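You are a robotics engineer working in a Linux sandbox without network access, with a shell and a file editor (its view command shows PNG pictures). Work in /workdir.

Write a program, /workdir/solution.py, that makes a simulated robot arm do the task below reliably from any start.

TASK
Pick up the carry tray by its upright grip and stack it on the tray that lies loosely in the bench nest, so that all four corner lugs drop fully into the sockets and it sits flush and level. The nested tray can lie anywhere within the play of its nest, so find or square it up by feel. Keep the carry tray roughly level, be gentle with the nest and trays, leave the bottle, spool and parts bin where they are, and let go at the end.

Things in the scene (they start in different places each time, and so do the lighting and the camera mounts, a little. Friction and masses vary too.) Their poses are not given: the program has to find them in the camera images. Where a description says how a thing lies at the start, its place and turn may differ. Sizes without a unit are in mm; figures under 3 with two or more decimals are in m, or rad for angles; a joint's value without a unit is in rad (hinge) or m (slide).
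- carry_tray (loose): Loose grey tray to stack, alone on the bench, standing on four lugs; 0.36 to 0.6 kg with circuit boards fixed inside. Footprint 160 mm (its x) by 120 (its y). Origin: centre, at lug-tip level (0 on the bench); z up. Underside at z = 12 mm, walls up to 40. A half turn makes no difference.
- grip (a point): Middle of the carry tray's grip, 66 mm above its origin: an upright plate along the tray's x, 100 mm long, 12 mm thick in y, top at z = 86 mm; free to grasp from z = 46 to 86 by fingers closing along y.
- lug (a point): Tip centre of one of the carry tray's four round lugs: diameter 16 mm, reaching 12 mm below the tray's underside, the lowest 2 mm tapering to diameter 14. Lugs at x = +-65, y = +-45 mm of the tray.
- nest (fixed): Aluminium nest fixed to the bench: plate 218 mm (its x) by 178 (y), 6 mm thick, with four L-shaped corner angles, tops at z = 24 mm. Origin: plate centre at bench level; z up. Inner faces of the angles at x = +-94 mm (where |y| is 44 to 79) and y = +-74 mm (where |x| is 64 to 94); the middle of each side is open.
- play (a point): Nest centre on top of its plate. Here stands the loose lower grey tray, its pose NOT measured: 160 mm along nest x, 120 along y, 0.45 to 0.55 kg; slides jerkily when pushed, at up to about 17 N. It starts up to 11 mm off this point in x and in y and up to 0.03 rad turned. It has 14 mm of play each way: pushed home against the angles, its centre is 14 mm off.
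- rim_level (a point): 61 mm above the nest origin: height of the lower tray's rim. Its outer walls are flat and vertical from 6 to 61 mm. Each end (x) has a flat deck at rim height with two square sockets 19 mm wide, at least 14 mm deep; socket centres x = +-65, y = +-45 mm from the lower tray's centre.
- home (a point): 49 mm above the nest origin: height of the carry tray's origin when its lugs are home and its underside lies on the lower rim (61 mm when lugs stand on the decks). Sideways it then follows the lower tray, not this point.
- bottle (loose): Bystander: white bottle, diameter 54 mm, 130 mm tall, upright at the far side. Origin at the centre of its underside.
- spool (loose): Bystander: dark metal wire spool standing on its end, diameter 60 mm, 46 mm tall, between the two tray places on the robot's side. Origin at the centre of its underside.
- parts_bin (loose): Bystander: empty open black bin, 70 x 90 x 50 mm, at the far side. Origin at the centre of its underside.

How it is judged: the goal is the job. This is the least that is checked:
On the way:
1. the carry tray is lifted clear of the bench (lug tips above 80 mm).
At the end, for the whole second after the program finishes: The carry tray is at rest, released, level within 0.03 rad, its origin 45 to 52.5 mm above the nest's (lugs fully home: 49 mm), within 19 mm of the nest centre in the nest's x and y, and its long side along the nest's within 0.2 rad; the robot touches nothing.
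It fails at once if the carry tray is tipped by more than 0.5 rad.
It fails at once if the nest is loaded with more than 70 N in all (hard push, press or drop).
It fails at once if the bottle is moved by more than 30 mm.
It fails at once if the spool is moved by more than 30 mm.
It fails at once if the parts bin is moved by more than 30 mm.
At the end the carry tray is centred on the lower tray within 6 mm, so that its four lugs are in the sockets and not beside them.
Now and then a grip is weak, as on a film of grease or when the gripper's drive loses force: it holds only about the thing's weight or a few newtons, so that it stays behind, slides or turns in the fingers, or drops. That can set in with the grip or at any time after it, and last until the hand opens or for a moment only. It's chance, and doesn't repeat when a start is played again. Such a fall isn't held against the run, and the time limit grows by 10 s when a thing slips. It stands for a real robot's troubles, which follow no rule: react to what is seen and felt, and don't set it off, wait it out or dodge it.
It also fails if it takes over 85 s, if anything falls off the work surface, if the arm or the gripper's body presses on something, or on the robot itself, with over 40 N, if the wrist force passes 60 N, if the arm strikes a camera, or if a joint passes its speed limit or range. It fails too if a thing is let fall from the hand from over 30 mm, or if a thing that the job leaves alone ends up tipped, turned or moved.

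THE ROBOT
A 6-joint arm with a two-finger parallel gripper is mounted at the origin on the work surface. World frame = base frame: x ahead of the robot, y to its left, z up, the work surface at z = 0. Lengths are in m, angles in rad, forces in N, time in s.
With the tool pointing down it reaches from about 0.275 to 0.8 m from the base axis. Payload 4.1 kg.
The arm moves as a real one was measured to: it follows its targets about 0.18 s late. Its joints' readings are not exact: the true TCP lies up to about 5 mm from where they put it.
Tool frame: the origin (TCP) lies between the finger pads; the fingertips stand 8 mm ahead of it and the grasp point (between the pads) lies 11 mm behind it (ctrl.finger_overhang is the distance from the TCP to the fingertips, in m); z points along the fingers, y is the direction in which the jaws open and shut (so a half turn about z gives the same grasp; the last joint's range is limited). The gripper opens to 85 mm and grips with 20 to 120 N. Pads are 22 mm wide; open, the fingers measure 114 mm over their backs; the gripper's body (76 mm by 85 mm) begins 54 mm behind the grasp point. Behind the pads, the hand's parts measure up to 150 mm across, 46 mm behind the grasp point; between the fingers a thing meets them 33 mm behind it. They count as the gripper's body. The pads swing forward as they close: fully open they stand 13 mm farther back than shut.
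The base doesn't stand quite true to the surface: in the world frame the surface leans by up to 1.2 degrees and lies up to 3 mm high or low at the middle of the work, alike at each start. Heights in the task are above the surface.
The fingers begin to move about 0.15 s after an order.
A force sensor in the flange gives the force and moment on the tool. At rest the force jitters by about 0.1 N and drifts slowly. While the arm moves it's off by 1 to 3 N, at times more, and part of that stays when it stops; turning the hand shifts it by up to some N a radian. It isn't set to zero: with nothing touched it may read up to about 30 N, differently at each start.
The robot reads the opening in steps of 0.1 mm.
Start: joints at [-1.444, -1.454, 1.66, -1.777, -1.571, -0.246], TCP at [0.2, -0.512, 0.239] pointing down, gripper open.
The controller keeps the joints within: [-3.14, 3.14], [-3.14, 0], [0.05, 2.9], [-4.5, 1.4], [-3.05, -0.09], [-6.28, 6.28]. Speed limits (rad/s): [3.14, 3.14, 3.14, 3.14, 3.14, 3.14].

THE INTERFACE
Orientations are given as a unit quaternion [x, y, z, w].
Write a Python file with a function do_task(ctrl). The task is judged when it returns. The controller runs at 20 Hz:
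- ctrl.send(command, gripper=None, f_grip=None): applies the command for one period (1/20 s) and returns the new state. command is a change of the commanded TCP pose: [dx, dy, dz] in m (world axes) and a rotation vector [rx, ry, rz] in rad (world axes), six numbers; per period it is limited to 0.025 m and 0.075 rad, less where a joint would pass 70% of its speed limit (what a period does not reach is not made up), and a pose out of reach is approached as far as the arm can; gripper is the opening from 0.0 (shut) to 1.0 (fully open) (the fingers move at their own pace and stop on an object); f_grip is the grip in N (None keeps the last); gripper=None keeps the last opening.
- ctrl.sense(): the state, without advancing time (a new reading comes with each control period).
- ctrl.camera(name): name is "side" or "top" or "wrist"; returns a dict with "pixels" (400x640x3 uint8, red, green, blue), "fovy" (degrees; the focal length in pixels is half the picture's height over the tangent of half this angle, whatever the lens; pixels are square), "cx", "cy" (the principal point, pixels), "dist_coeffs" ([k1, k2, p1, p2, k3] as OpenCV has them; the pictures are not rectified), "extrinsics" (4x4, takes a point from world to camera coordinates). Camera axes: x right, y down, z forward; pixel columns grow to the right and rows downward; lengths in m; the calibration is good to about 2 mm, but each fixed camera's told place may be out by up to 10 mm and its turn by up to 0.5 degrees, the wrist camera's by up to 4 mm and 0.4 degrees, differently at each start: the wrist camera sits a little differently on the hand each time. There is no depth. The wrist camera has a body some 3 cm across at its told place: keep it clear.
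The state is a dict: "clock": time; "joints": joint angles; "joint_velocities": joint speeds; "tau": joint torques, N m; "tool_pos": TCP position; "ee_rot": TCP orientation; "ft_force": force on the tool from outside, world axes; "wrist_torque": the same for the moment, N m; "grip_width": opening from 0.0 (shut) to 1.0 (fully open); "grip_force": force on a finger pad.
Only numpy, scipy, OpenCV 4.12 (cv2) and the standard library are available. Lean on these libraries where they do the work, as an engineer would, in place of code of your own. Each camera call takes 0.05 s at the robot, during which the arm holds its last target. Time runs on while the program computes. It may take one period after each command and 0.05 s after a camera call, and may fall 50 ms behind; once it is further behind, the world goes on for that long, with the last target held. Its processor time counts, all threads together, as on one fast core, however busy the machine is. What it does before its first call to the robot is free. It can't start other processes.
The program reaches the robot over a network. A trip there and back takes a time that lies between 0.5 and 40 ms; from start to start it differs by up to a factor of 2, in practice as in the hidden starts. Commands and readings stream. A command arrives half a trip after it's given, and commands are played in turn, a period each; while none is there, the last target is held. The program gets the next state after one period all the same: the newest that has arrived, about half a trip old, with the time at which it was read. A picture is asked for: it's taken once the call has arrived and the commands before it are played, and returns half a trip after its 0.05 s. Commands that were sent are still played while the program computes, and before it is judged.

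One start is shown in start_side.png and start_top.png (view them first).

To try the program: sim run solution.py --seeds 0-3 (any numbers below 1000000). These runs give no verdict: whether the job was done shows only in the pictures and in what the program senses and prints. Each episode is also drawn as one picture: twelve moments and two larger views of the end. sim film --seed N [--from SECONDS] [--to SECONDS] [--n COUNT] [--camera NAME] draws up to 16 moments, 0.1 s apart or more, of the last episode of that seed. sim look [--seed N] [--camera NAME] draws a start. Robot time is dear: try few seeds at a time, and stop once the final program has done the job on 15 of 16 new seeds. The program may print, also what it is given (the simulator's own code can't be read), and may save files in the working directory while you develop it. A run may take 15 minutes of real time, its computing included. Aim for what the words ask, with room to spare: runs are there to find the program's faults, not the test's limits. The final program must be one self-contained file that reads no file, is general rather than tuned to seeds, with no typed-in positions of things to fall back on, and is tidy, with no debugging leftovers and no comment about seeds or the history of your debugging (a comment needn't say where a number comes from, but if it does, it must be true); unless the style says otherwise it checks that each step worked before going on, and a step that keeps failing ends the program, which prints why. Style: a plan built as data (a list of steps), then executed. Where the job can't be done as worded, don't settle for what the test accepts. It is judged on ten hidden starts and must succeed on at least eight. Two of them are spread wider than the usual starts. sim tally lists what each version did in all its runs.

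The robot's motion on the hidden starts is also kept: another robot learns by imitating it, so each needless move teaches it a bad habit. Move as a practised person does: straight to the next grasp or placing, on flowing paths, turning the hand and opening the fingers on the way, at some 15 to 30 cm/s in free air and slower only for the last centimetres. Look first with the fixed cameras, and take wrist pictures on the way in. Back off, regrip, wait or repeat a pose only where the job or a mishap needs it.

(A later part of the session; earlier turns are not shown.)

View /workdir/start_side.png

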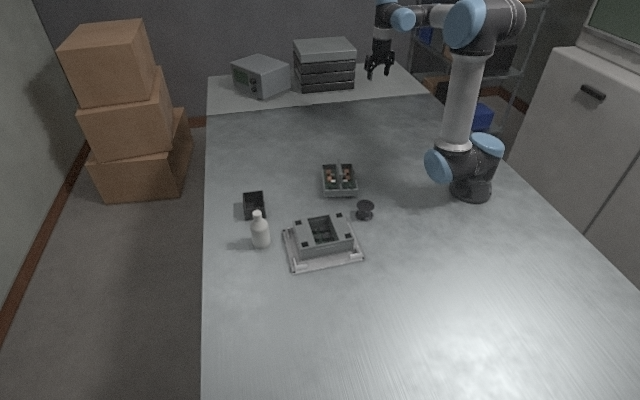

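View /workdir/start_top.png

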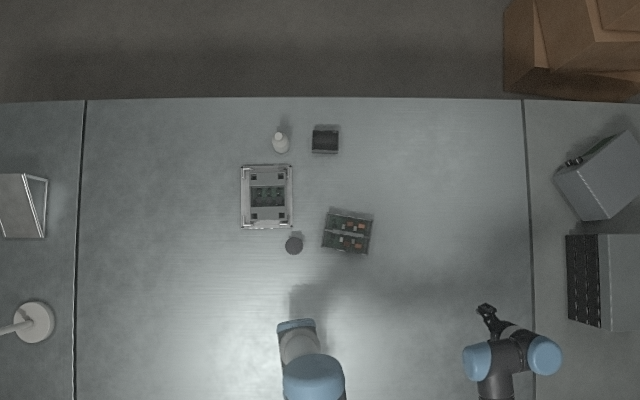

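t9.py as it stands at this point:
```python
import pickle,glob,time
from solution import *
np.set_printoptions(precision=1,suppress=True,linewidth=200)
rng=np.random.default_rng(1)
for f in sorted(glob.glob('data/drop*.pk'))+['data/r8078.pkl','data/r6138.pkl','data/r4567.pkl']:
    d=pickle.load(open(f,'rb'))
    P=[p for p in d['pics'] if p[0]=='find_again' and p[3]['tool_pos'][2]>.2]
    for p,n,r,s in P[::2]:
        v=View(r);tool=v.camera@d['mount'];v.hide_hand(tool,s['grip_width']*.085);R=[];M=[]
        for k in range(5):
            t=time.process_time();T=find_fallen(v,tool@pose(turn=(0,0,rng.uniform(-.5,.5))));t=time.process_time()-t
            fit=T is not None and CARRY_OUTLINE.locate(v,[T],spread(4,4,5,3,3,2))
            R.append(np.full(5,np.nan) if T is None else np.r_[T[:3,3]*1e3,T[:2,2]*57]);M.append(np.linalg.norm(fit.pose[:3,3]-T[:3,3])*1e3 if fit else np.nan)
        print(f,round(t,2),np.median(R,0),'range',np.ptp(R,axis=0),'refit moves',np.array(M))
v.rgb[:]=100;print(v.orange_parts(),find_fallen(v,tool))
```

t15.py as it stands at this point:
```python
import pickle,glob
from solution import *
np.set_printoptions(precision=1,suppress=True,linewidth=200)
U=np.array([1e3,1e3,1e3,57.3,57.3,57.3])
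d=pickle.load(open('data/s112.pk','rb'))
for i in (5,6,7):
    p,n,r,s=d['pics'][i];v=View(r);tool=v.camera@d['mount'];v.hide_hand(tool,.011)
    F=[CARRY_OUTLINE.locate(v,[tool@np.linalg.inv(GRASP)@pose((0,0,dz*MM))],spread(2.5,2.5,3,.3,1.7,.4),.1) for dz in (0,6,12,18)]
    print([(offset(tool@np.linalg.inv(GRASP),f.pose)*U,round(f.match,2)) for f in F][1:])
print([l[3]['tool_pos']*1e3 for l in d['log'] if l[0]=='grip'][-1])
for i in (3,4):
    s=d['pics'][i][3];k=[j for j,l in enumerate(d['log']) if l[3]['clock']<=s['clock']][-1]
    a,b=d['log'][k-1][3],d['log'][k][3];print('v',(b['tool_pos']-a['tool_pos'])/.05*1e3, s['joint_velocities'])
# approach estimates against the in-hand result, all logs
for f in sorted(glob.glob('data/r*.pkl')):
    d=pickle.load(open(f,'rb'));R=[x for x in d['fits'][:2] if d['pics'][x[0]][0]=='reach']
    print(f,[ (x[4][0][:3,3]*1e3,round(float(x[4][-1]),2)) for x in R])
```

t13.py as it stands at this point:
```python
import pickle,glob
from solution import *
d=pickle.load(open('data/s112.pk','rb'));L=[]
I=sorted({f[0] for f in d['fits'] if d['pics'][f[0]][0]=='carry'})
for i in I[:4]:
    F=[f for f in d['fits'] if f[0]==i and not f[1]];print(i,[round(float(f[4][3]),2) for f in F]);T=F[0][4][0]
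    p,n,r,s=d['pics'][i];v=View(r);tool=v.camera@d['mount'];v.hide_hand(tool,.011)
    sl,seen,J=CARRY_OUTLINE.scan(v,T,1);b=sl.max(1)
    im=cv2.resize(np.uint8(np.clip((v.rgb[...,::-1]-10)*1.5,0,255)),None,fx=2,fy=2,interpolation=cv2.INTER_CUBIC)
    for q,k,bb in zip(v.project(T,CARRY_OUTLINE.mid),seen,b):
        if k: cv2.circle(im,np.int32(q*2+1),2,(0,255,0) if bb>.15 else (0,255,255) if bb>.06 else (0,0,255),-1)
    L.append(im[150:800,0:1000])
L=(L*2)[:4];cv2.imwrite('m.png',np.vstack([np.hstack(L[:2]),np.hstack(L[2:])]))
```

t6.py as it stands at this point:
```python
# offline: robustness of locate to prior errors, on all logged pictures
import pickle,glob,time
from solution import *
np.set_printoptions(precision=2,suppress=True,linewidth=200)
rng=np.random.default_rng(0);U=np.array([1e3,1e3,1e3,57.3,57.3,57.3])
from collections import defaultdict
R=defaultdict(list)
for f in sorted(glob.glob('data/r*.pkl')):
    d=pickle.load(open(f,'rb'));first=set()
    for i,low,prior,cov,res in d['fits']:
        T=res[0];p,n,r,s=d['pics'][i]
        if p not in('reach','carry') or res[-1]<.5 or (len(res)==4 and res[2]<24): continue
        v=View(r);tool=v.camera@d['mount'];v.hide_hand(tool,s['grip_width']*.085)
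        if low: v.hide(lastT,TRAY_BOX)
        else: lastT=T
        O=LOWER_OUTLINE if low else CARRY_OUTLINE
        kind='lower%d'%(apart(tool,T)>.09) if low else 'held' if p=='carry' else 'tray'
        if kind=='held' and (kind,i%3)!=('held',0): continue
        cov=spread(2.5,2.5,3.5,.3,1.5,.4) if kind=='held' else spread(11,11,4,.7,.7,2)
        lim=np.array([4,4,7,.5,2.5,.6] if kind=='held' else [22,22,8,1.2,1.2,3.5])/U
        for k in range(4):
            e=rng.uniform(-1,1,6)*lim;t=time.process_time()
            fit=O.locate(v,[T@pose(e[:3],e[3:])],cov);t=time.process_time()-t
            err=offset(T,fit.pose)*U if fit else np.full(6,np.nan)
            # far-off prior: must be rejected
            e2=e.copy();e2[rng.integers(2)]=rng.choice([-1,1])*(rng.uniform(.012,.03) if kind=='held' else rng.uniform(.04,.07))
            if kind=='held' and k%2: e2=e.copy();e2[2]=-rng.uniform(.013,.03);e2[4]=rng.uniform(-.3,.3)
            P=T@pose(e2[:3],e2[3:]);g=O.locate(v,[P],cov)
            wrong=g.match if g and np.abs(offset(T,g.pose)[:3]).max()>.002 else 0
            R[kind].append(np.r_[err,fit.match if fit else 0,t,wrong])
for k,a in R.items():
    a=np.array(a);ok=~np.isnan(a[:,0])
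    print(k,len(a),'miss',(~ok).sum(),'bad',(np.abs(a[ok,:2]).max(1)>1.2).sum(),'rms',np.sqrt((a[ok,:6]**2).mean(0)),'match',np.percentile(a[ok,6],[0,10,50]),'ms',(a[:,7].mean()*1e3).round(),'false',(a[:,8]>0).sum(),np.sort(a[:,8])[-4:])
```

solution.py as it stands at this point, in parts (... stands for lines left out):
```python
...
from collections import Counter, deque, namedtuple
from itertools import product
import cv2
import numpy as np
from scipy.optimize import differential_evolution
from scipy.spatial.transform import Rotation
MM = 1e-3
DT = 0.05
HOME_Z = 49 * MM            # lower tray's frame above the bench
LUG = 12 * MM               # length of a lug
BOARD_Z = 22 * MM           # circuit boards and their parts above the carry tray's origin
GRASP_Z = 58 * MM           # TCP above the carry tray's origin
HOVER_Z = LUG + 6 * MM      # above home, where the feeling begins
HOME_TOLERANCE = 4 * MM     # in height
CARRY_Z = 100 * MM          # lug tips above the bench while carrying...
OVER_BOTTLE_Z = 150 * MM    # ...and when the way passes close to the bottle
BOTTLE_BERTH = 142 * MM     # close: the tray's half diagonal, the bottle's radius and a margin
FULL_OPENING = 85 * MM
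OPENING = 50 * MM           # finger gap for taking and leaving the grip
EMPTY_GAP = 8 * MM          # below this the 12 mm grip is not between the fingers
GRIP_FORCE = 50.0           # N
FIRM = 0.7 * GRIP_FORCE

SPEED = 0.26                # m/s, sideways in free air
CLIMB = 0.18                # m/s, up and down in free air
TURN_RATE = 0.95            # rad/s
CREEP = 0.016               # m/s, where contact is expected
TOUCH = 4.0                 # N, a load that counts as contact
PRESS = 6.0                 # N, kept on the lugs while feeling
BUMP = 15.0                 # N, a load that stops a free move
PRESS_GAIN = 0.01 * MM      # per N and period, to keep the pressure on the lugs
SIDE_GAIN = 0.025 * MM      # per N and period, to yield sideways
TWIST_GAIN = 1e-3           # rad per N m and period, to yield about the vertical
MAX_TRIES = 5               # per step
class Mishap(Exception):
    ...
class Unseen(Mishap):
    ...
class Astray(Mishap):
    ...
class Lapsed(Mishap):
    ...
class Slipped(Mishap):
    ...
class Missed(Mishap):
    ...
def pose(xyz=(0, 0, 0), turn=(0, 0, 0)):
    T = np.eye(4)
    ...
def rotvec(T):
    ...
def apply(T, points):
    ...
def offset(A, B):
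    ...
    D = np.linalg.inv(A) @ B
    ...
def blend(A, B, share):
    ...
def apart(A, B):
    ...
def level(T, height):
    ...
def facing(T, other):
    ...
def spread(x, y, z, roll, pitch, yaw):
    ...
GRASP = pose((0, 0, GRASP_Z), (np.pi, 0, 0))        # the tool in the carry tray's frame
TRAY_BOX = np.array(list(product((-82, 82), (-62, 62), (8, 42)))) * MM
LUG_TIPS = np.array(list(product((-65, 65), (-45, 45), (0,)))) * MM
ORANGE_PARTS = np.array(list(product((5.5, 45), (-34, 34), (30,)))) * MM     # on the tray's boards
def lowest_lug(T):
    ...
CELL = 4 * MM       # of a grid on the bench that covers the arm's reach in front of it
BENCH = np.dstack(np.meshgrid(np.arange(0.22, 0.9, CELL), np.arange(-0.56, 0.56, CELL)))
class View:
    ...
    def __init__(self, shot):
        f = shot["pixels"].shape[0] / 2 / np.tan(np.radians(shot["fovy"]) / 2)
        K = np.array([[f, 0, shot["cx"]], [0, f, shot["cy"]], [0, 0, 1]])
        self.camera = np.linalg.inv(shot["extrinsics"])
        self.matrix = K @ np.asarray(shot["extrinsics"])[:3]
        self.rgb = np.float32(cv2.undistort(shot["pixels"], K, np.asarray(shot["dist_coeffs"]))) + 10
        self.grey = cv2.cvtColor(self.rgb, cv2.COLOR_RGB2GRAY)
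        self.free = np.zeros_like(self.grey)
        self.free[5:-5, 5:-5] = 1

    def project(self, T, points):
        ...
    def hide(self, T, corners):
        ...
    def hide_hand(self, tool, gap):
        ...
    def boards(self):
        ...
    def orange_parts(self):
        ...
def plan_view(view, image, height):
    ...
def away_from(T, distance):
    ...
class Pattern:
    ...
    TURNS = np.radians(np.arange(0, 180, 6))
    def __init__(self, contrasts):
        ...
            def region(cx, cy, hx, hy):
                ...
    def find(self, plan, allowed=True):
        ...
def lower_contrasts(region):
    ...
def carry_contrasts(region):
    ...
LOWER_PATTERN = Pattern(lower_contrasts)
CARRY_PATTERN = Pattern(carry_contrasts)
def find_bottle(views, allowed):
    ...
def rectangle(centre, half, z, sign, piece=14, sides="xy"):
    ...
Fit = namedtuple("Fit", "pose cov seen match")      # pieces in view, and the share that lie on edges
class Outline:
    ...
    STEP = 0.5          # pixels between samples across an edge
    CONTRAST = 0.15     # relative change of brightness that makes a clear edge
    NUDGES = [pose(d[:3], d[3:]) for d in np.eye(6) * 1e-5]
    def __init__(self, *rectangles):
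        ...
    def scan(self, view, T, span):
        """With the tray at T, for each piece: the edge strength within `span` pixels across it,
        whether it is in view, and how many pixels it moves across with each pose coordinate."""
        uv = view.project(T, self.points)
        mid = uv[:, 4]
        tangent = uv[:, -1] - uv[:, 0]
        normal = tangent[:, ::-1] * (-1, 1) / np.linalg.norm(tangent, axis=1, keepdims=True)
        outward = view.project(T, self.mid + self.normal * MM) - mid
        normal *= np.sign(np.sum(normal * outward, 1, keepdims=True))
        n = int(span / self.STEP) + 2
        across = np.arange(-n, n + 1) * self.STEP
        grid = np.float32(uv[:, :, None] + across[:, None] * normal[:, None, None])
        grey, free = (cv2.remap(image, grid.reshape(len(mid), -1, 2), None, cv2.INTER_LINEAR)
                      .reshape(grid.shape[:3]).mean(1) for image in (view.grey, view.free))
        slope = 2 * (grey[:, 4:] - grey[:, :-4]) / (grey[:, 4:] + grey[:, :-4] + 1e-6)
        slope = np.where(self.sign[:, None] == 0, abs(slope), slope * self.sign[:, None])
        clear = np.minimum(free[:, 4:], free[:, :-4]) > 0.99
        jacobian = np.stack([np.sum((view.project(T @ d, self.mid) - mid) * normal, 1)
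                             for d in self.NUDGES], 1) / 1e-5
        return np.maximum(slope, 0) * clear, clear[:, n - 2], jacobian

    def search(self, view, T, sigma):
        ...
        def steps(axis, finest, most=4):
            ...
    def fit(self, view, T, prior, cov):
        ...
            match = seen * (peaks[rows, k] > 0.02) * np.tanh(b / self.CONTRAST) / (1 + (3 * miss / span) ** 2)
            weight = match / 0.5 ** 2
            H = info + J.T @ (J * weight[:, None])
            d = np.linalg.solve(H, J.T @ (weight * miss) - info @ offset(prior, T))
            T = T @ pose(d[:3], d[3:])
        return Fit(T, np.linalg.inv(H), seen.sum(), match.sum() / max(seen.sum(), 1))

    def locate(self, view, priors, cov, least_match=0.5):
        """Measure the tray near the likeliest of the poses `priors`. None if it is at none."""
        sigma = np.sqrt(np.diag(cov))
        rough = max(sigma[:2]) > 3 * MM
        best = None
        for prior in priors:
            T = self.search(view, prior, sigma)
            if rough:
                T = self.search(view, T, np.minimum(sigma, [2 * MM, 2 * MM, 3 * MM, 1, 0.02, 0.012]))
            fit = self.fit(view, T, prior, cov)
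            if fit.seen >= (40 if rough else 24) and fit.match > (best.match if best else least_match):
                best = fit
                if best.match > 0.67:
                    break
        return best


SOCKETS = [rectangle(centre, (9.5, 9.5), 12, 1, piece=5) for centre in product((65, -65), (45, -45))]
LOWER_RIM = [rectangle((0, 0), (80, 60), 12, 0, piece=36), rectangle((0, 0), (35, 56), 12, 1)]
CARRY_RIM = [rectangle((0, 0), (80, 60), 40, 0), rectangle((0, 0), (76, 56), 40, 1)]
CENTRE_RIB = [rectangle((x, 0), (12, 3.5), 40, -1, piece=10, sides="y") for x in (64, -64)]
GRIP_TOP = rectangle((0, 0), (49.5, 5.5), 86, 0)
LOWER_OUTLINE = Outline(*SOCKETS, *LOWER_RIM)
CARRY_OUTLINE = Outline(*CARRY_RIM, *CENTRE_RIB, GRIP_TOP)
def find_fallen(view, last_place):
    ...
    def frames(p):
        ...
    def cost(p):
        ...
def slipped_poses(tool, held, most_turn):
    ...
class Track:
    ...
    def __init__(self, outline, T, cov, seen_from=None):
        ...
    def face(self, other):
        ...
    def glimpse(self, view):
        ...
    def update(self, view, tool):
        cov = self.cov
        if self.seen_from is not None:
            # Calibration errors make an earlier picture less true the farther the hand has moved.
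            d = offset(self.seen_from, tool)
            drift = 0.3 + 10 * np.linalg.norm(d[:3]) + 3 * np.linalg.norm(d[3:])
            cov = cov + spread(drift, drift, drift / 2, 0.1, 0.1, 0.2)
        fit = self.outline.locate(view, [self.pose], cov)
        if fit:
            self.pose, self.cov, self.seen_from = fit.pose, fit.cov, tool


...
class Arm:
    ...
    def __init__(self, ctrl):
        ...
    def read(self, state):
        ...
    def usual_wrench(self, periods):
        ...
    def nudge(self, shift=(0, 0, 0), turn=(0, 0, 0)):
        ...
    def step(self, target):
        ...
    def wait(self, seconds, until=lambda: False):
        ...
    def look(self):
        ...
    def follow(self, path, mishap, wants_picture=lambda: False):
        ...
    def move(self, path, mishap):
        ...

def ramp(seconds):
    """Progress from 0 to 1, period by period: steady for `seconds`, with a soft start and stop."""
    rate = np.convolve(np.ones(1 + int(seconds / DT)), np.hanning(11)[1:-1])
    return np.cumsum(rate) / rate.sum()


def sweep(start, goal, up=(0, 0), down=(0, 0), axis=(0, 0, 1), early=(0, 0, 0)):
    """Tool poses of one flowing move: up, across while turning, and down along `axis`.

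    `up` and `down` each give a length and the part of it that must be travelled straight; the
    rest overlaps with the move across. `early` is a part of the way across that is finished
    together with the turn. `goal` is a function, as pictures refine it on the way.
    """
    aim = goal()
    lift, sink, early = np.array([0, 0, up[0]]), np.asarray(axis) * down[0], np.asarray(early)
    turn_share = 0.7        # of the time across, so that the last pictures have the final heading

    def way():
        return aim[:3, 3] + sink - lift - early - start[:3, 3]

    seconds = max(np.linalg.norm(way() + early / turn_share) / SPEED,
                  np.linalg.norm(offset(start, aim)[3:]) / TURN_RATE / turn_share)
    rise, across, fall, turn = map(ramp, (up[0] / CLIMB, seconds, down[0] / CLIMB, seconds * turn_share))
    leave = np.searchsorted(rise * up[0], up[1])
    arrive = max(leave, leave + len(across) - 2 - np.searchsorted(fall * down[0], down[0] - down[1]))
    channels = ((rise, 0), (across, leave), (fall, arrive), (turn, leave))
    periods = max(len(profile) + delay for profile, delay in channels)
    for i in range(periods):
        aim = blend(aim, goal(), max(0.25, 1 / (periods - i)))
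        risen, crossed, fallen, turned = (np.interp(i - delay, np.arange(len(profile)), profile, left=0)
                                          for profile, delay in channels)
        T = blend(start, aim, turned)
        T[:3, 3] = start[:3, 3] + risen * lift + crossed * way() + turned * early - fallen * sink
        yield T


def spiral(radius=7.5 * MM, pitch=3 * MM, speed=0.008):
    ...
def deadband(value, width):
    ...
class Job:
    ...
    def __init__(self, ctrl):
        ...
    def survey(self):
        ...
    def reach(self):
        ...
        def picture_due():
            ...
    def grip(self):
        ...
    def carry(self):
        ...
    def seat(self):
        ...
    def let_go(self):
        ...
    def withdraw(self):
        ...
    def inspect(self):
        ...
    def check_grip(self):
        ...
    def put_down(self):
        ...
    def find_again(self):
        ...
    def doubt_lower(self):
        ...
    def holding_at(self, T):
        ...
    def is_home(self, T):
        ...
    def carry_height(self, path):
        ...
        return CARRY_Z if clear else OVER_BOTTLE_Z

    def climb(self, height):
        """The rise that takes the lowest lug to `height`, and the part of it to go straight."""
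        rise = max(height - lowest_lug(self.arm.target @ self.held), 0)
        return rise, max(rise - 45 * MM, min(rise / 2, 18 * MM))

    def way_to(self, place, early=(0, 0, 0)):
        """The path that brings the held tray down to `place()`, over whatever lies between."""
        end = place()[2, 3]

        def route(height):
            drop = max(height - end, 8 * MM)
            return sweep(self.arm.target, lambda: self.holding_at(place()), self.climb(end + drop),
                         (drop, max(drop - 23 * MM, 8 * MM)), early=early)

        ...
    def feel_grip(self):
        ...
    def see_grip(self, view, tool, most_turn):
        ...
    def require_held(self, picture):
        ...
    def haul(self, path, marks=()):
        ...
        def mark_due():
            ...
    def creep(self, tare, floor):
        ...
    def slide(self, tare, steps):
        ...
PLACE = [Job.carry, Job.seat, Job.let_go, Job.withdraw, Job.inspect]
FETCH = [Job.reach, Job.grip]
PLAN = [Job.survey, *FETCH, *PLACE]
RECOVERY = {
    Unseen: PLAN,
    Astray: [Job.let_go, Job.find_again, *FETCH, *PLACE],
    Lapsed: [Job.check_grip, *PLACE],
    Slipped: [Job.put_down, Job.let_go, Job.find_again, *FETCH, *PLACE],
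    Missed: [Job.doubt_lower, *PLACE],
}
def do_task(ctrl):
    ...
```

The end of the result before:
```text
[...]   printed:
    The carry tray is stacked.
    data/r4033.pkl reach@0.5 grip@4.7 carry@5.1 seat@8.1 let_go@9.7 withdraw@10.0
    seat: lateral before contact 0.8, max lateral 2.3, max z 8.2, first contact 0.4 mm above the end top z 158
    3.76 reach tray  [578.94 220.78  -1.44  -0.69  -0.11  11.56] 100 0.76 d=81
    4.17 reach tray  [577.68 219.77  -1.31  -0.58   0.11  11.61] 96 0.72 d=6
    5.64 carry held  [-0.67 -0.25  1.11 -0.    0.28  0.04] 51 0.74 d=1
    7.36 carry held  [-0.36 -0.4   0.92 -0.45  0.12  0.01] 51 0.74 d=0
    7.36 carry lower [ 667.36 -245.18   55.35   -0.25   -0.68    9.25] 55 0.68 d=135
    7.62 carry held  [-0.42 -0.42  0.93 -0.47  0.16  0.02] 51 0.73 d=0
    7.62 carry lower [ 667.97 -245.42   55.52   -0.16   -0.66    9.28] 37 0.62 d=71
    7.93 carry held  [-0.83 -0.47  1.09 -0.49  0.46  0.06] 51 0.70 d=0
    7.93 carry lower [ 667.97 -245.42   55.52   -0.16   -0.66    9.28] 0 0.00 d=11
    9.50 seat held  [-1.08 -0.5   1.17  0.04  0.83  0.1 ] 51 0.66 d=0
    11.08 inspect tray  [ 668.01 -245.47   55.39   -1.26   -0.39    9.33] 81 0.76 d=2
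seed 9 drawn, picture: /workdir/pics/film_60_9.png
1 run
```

```bash
cd /workdir; cp data/r5030.pkl data/s112b.pk; cat > t16.py <<'E'
import pickle,glob
from solution import *
d=pickle.load(open('data/s112b.pk','rb'));L=[]
F=[d['fits'][1]]+[f for f in d['fits'] if f[1]][:3]
for i,low,prior,cov,res in F:
    p,n,r,s=d['pics'][i];v=View(r);O=LOWER_OUTLINE if low else CARRY_OUTLINE;T=res[0]
    im=cv2.resize(np.uint8(np.clip((v.rgb[...,::-1]-10)*1.3,0,255)),None,fx=3,fy=3,interpolation=cv2.INTER_CUBIC)
    Q=v.project(T,O.mid)
    for q in Q: cv2.circle(im,np.int32(q*3+1.5),2,(0,0,255),-1)
    c=np.clip(np.int32(Q.mean(0)*3),(450,420),(1470,780));L.append(im[c[1]-420:c[1]+420,c[0]-450:c[0]+450])
cv2.imwrite('m.png',np.vstack([np.hstack(L[:2]),np.hstack(L[2:])]))
E
python3 t16.py
```

View /workdir/m.png

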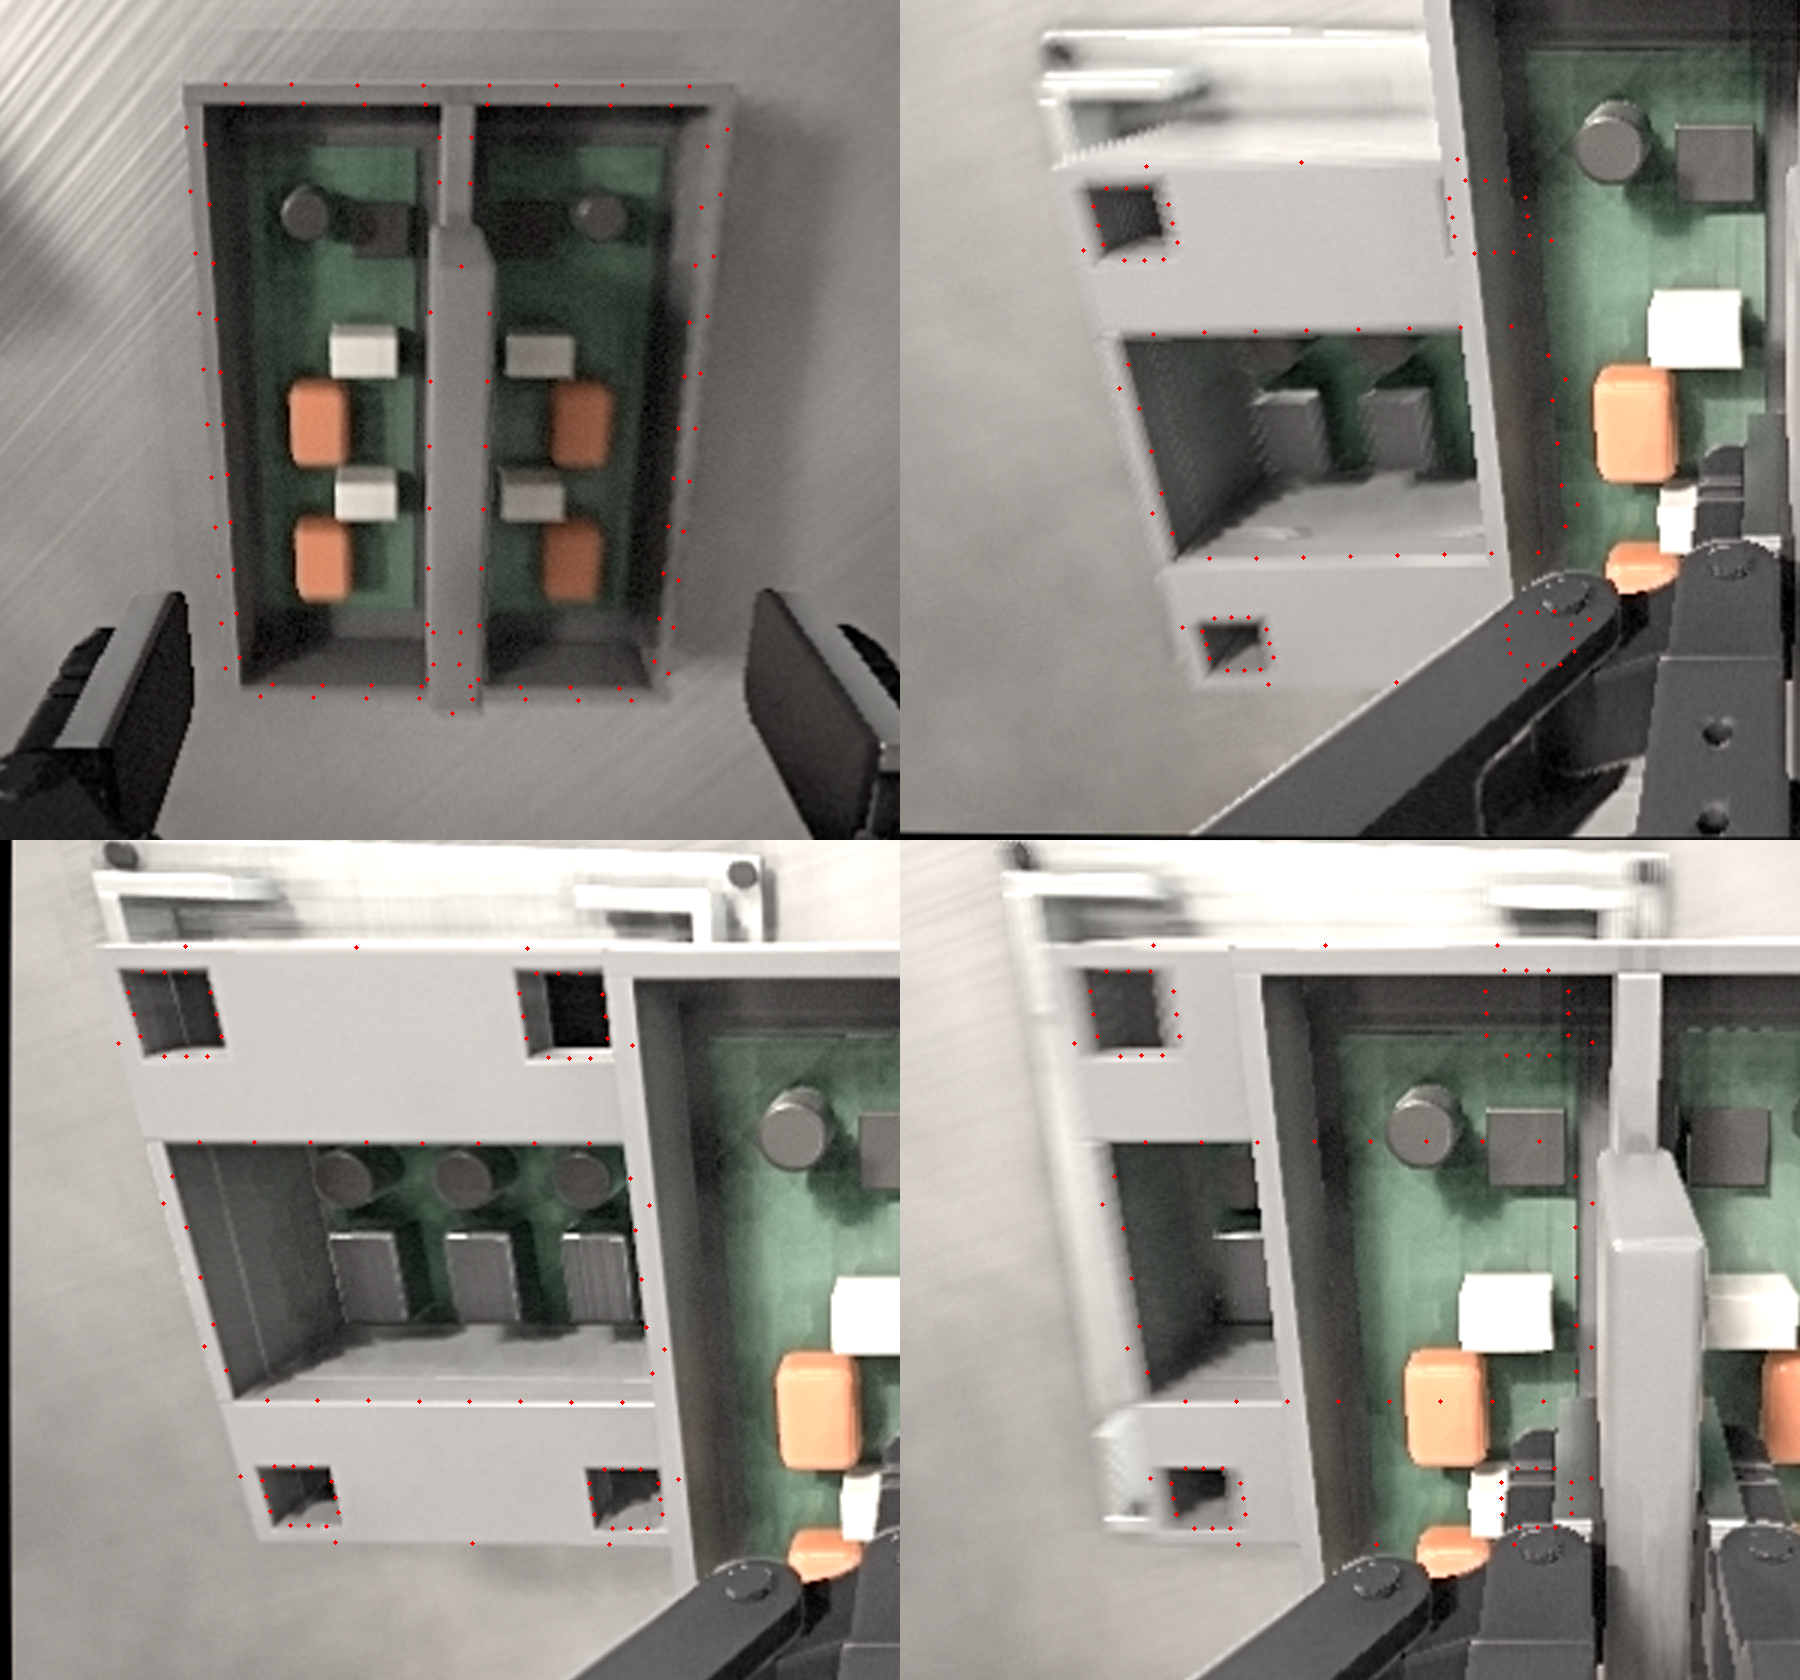

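```bash
cd /workdir; cat > t17.py <<'E'
import pickle,glob,re,types
import numpy as np
np.set_printoptions(precision=2,suppress=True,linewidth=220)
src=open('solution.py').read()
old="        slope = 2 * (grey[:, 4:] - grey[:, :-4]) / (grey[:, 4:] + grey[:, :-4] + 1e-6)\n"
src=src.replace("n = int(span / self.STEP) + 2","n = int(span / self.STEP) + 2 + PAD")
src=src.replace("        clear = np.minimum(free[:, 4:], free[:, :-4]) > 0.99\n","        clear = np.minimum(free[:, 4:], free[:, :-4]) > 0.99\n        slope=slope[:,PAD:-PAD];clear=clear[:,PAD:-PAD];n-=PAD\n")
src=src.replace(old,"""        if MODE[0]:
            g=grey**MODE[0]
            if MODE[1]: g=cv2.GaussianBlur(g,(0,1),MODE[1]*2)
            top=cv2.blur(cv2.dilate(g,np.ones((1,MODE[2]))),(MODE[2],1))
            slope=(g[:,4:]-g[:,:-4])/(top[:,2:-2]+1e-6)*MODE[3]
        else: slope = 2 * (grey[:, 4:] - grey[:, :-4]) / (grey[:, 4:] + grey[:, :-4] + 1e-6)
""")
S=types.ModuleType('S');S.PAD=14;exec(src,S.__dict__);globals().update({k:v for k,v in S.__dict__.items() if k[0]!='_'})
C=[]
for f in sorted(glob.glob('data/r*.pkl'))+['data/s112.pk']:
    d=pickle.load(open(f,'rb'));F=d['fits']
    def V(i):
        p,n,r,s=d['pics'][i];v=View(r);tool=v.camera@d['mount'];v.hide_hand(tool,s['grip_width']*.085);return v,tool
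    def best(i): return max((x for x in F if x[0]==i and not x[1]),key=lambda x:x[4][-1])[4][0]
    H=[x for x in F if d['pics'][x[0]][0]=='carry']
    if not H or len(F[0][4])!=4: continue
    g=[l[3] for l in d['log'] if l[0]=='grip' and l[3]['clock']<d['pics'][H[0][0]][3]['clock']][-1]
    v,tool=V(H[0][0]);zt=g['tool_pos'][2]-(tool[2,3]-best(H[0][0])[2,3])
    if 's112.pk' in f: zt=.0053
    if abs(zt)<.012:
      for x in F[:2]: C.append(('tray',f,V(x[0])[0],F[0][2],spread(11,11,4.5,.7,.7,2),zt))
    seat=[x for x in F if d['pics'][x[0]][0]=='seat']
    if seat:
        x=[x for x in F if x[1]][0];v,tool=V(x[0]);v.hide(best(x[0]),TRAY_BOX);C.append(('lower',f,v,x[2],x[3],best(seat[-1][0])[2,3]))
    if 's112.pk' not in f and abs(zt)<.012:
      for x in H[:1]+seat[-1:]: C.append(('held',f,V(x[0])[0],best(x[0]),spread(2.5,2.5,3,.3,1.7,.4),best(x[0])[2,3]))
for mode in [(0,),(1,0,13,1.4),(1,.7,13,1.8),(2,0,13,1),(2,.7,13,1.3),(2,1.1,13,1.6),(1.5,.8,13,1.6)]:
    S.MODE=mode;print(mode)
    for kind in ('tray','lower','held'):
        E=[];M=[]
        for k,f,v,T,cov,z in C:
            if k!=kind: continue
            fit=(LOWER_OUTLINE if k=='lower' else CARRY_OUTLINE).locate(v,[T],cov,.1)
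            if fit: E.append((fit.pose[2,3]-z)*1e3);M.append(fit.match)
        E=np.array(E);print('  ',kind,len(E),'z err mean %.2f rms %.2f'%(E.mean(),np.sqrt((E**2).mean())),'worst',E[np.argsort(-abs(E))[:4]],'match',np.sort(M)[:4],np.median(M).round(2))
E
python3 t17.py
```

```text
(0,)
   tray 28 z err mean -2.22 rms 4.14 worst [-13.25 -13.08  -9.23  -3.35] match [0.44 0.52 0.54 0.54] 0.67
   lower 11 z err mean -0.68 rms 1.69 worst [-4.57 -2.03 -1.97 -0.99] match [0.4  0.68 0.7  0.7 ] 0.73
   held 23 z err mean -0.01 rms 0.06 worst [-0.18  0.14 -0.11 -0.1 ] match [0.64 0.69 0.69 0.69] 0.75
(1, 0, 13, 1.4)
   tray 28 z err mean -2.01 rms 3.95 worst [-12.72 -12.62  -8.85  -3.1 ] match [0.48 0.56 0.58 0.6 ] 0.71
   lower 11 z err mean -0.47 rms 1.55 worst [-3.89 -2.   -1.9   1.07] match [0.41 0.7  0.71 0.71] 0.73
   held 23 z err mean 0.08 rms 0.11 worst [0.28 0.18 0.14 0.14] match [0.66 0.71 0.72 0.72] 0.78
(1, 0.7, 13, 1.8)
   tray 28 z err mean -1.88 rms 3.44 worst [-12.75  -9.83  -5.59  -3.05] match [0.35 0.45 0.53 0.61] 0.69
   lower 11 z err mean -0.38 rms 1.26 worst [-2.48 -2.02 -1.96  1.03] match [0.38 0.7  0.71 0.72] 0.74
   held 23 z err mean 0.06 rms 0.09 worst [0.22 0.18 0.12 0.12] match [0.66 0.7  0.71 0.72] 0.77
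(2, 0, 13, 1)
   tray 28 z err mean -1.09 rms 1.99 worst [-8.42 -2.93 -2.82 -2.28] match [0.49 0.5  0.58 0.66] 0.74
   lower 11 z err mean 0.00 rms 1.37 worst [-2.72  1.84 -1.6  -1.5 ] match [0.47 0.64 0.67 0.7 ] 0.71
   held 23 z err mean 0.18 rms 0.20 worst [0.37 0.34 0.28 0.28] match [0.67 0.7  0.73 0.74] 0.8
(2, 0.7, 13, 1.3)
   tray 28 z err mean -1.23 rms 2.14 worst [-9.19 -2.81 -2.73 -2.27] match [0.41 0.49 0.54 0.63] 0.71
   lower 11 z err mean -0.17 rms 1.37 worst [-2.68 -2.12  1.6  -1.55] match [0.43 0.66 0.69 0.72] 0.73
   held 23 z err mean 0.14 rms 0.17 worst [0.31 0.27 0.25 0.24] match [0.69 0.7  0.71 0.74] 0.79
(2, 1.1, 13, 1.6)
   tray 28 z err mean -1.80 rms 3.08 worst [-11.41  -8.79  -4.03  -2.81] match [0.35 0.46 0.53 0.61] 0.69
   lower 11 z err mean -0.20 rms 1.11 worst [-1.85 -1.74 -1.51  1.23] match [0.39 0.69 0.71 0.74] 0.75
   held 23 z err mean 0.05 rms 0.11 worst [ 0.24 -0.19  0.18 -0.17] match [0.67 0.69 0.7  0.71] 0.76
(1.5, 0.8, 13, 1.6)
   tray 28 z err mean -1.42 rms 2.33 worst [-9.62 -3.3  -3.24 -2.92] match [0.36 0.36 0.47 0.62] 0.7
   lower 11 z err mean -0.31 rms 1.31 worst [-2.65 -2.05 -1.81  1.1 ] match [0.4  0.69 0.71 0.73] 0.75
   held 23 z err mean 0.09 rms 0.11 worst [0.26 0.19 0.19 0.17] match [0.66 0.7  0.7  0.72] 0.78
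```

```bash
cd /workdir; python3 - <<'E'
s=open('solution.py').read()
def rep(a,b):
    global s
    assert s.count(a)==1,(a,s.count(a));s=s.replace(a,b)
rep("        self.free = np.zeros_like(self.grey)","        self.light = (self.grey / 255) ** 2.2       # in this, a blurred edge keeps its middle\n        self.free = np.zeros_like(self.grey)")
rep('''        grey, free = (cv2.remap(image, grid.reshape(len(mid), -1, 2), None, cv2.INTER_LINEAR)
                      .reshape(grid.shape[:3]).mean(1) for image in (view.grey, view.free))
        slope = 2 * (grey[:, 4:] - grey[:, :-4]) / (grey[:, 4:] + grey[:, :-4] + 1e-6)
''','''        light, free = (cv2.remap(image, grid.reshape(len(mid), -1, 2), None, cv2.INTER_LINEAR)
                       .reshape(grid.shape[:3]).mean(1) for image in (view.light, view.free))
        bright = cv2.blur(cv2.dilate(light, np.ones((1, 13))), (13, 1))
        slope = (light[:, 4:] - light[:, :-4]) / (bright[:, 2:-2] + 1e-6)
''')
rep("least_match=0.5):","least_match=0.45):")
rep("drift, drift, drift / 2,","drift, drift, drift,")
rep("SPEED = 0.26                # m/s, sideways in free air\n","SPEED = 0.26                # m/s, sideways in free air\nLOADED_SPEED = 0.21         # m/s, the same with the tray\n")
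rep("early=(0, 0, 0)):\n    \"\"\"Tool","early=(0, 0, 0), speed=SPEED):\n    \"\"\"Tool")
rep("early / turn_share) / SPEED","early / turn_share) / speed")
rep("early=early)","early=early, speed=LOADED_SPEED)")
open('solution.py','w').write(s)
E
cat > t18.py <<'E'
import pickle,glob
from solution import *
np.set_printoptions(precision=2,suppress=True,linewidth=200)
rng=np.random.default_rng(0);O=CARRY_OUTLINE;tr=[];fa=[];ok=[]
for f in sorted(glob.glob('data/r*.pkl')):
    d=pickle.load(open(f,'rb'));seen=set()
    for i,low,prior,cov,res in d['fits']:
        p,n,r,s=d['pics'][i]
        if low or p not in('carry','seat') or i in seen or res[-1]<.62 or apart(res[0],np.linalg.inv(r['extrinsics'])@d['mount'])>.01:continue
        seen.add(i)
        v=View(r);tool=v.camera@d['mount'];v.hide_hand(tool,.011);T=res[0];cov=spread(2.5,2.5,3,.3,1.7,.4);sg=np.sqrt(np.diag(cov))
        m=O.locate(v,[T],cov).match;tr.append(m)
        for k in range(8):
            P=T@pose((0,0,.058))@pose((0,0,rng.uniform(0,.03)),(0,rng.uniform(-.3,.3)*(k%2),0))@pose((0,0,-.058))
            g=O.fit(v,O.search(v,P,sg),P,cov)
            if np.abs(offset(T,g.pose)[:3]).max()>.003: fa.append((g.match,m-g.match))
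fa=np.array(fa);print('true',np.percentile(tr,[0,5,10,50]),'false',np.percentile(fa[:,0],[50,90,97,99,100]),'gap',np.percentile(fa[:,1],[0,1,10]))
E
python3 t18.py; sed -i 's/for f in sorted(glob.glob(.data\/r\*.pkl.)):/for f in sorted(glob.glob("data\/r*.pkl")):/; s/lim=np.array(\[4,4,7/lim=np.array([4,4,6/' t6.py; python3 t6.py; sed -i 's/range(5)/range(1)/' t9.py; python3 t9.py
```

```text
true [0.68 0.72 0.75 0.8 ] false [0.46 0.59 0.65 0.67 0.7 ] gap [0.07 0.11 0.19]
tray 148 miss 0 bad 3 rms [0.25 0.41 1.32 0.37 0.22 0.06] match [0.55 0.69 0.75] ms 32.0 false 22 [0.53 0.54 0.54 0.55]
held 72 miss 0 bad 0 rms [0.21 0.12 0.2  0.25 0.27 0.06] match [0.69 0.73 0.79] ms 10.0 false 42 [0.67 0.69 0.71 0.71]
lower1 68 miss 1 bad 10 rms [0.54 0.88 1.13 0.46 0.32 0.18] match [0.62 0.65 0.71] ms 24.0 false 0 [0. 0. 0. 0.]
lower0 48 miss 40 bad 0 rms [0.38 0.59 1.05 0.74 0.39 0.23] match [0.62 0.62 0.67] ms 25.0 false 0 [0. 0. 0. 0.]
data/drop1.pk 0.96 [547.1 118.   37.4  -5.  -37.1] range [0. 0. 0. 0. 0.] refit moves [0.7]
data/drop1.pk 1.64 [546.4 119.8  38.6  -6.  -38.3] range [0. 0. 0. 0. 0.] refit moves [1.2]
data/drop1.pk 1.48 [545.8 115.8  35.9  -5.6 -36. ] range [0. 0. 0. 0. 0.] refit moves [0.6]
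data/drop1.pk 1.36 [546.4 118.5  36.5  -5.7 -37.7] range [0. 0. 0. 0. 0.] refit moves [0.5]
data/drop2.pk 0.59 [592.5 -16.8   1.4  -1.3   0.7] range [0. 0. 0. 0. 0.] refit moves [1.8]
data/drop4.pk 1.01 [633.1 148.3  32.5 -12.8 -36.9] range [0. 0. 0. 0. 0.] refit moves [1.6]
data/drop5.pk 0.82 [ 618.1 -115.2    8.7   -0.5   15.5] range [0. 0. 0. 0. 0.] refit moves [4.7]
data/drop6.pk 1.0 [577.4 112.7 -11.5   2.2   0.4] range [0. 0. 0. 0. 0.] refit moves [8.4]
data/drop6.pk 0.95 [578.2 116.4 -10.1   0.9   0.6] range [0. 0. 0. 0. 0.] refit moves [6.7]
data/r8078.pkl 0.93 [ 508.1 -272.6   -1.4    0.8    1.2] range [0. 0. 0. 0. 0.] refit moves [5.4]
data/r6138.pkl 1.23 [ 617.2 -168.    58.6   -4.     9.1] range [0. 0. 0. 0. 0.] refit moves [0.6]
data/r4567.pkl 0.84 [552.3 121.   34.3  -3.6 -32.9] range [0. 0. 0. 0. 0.] refit moves [0.9]
[] None
```

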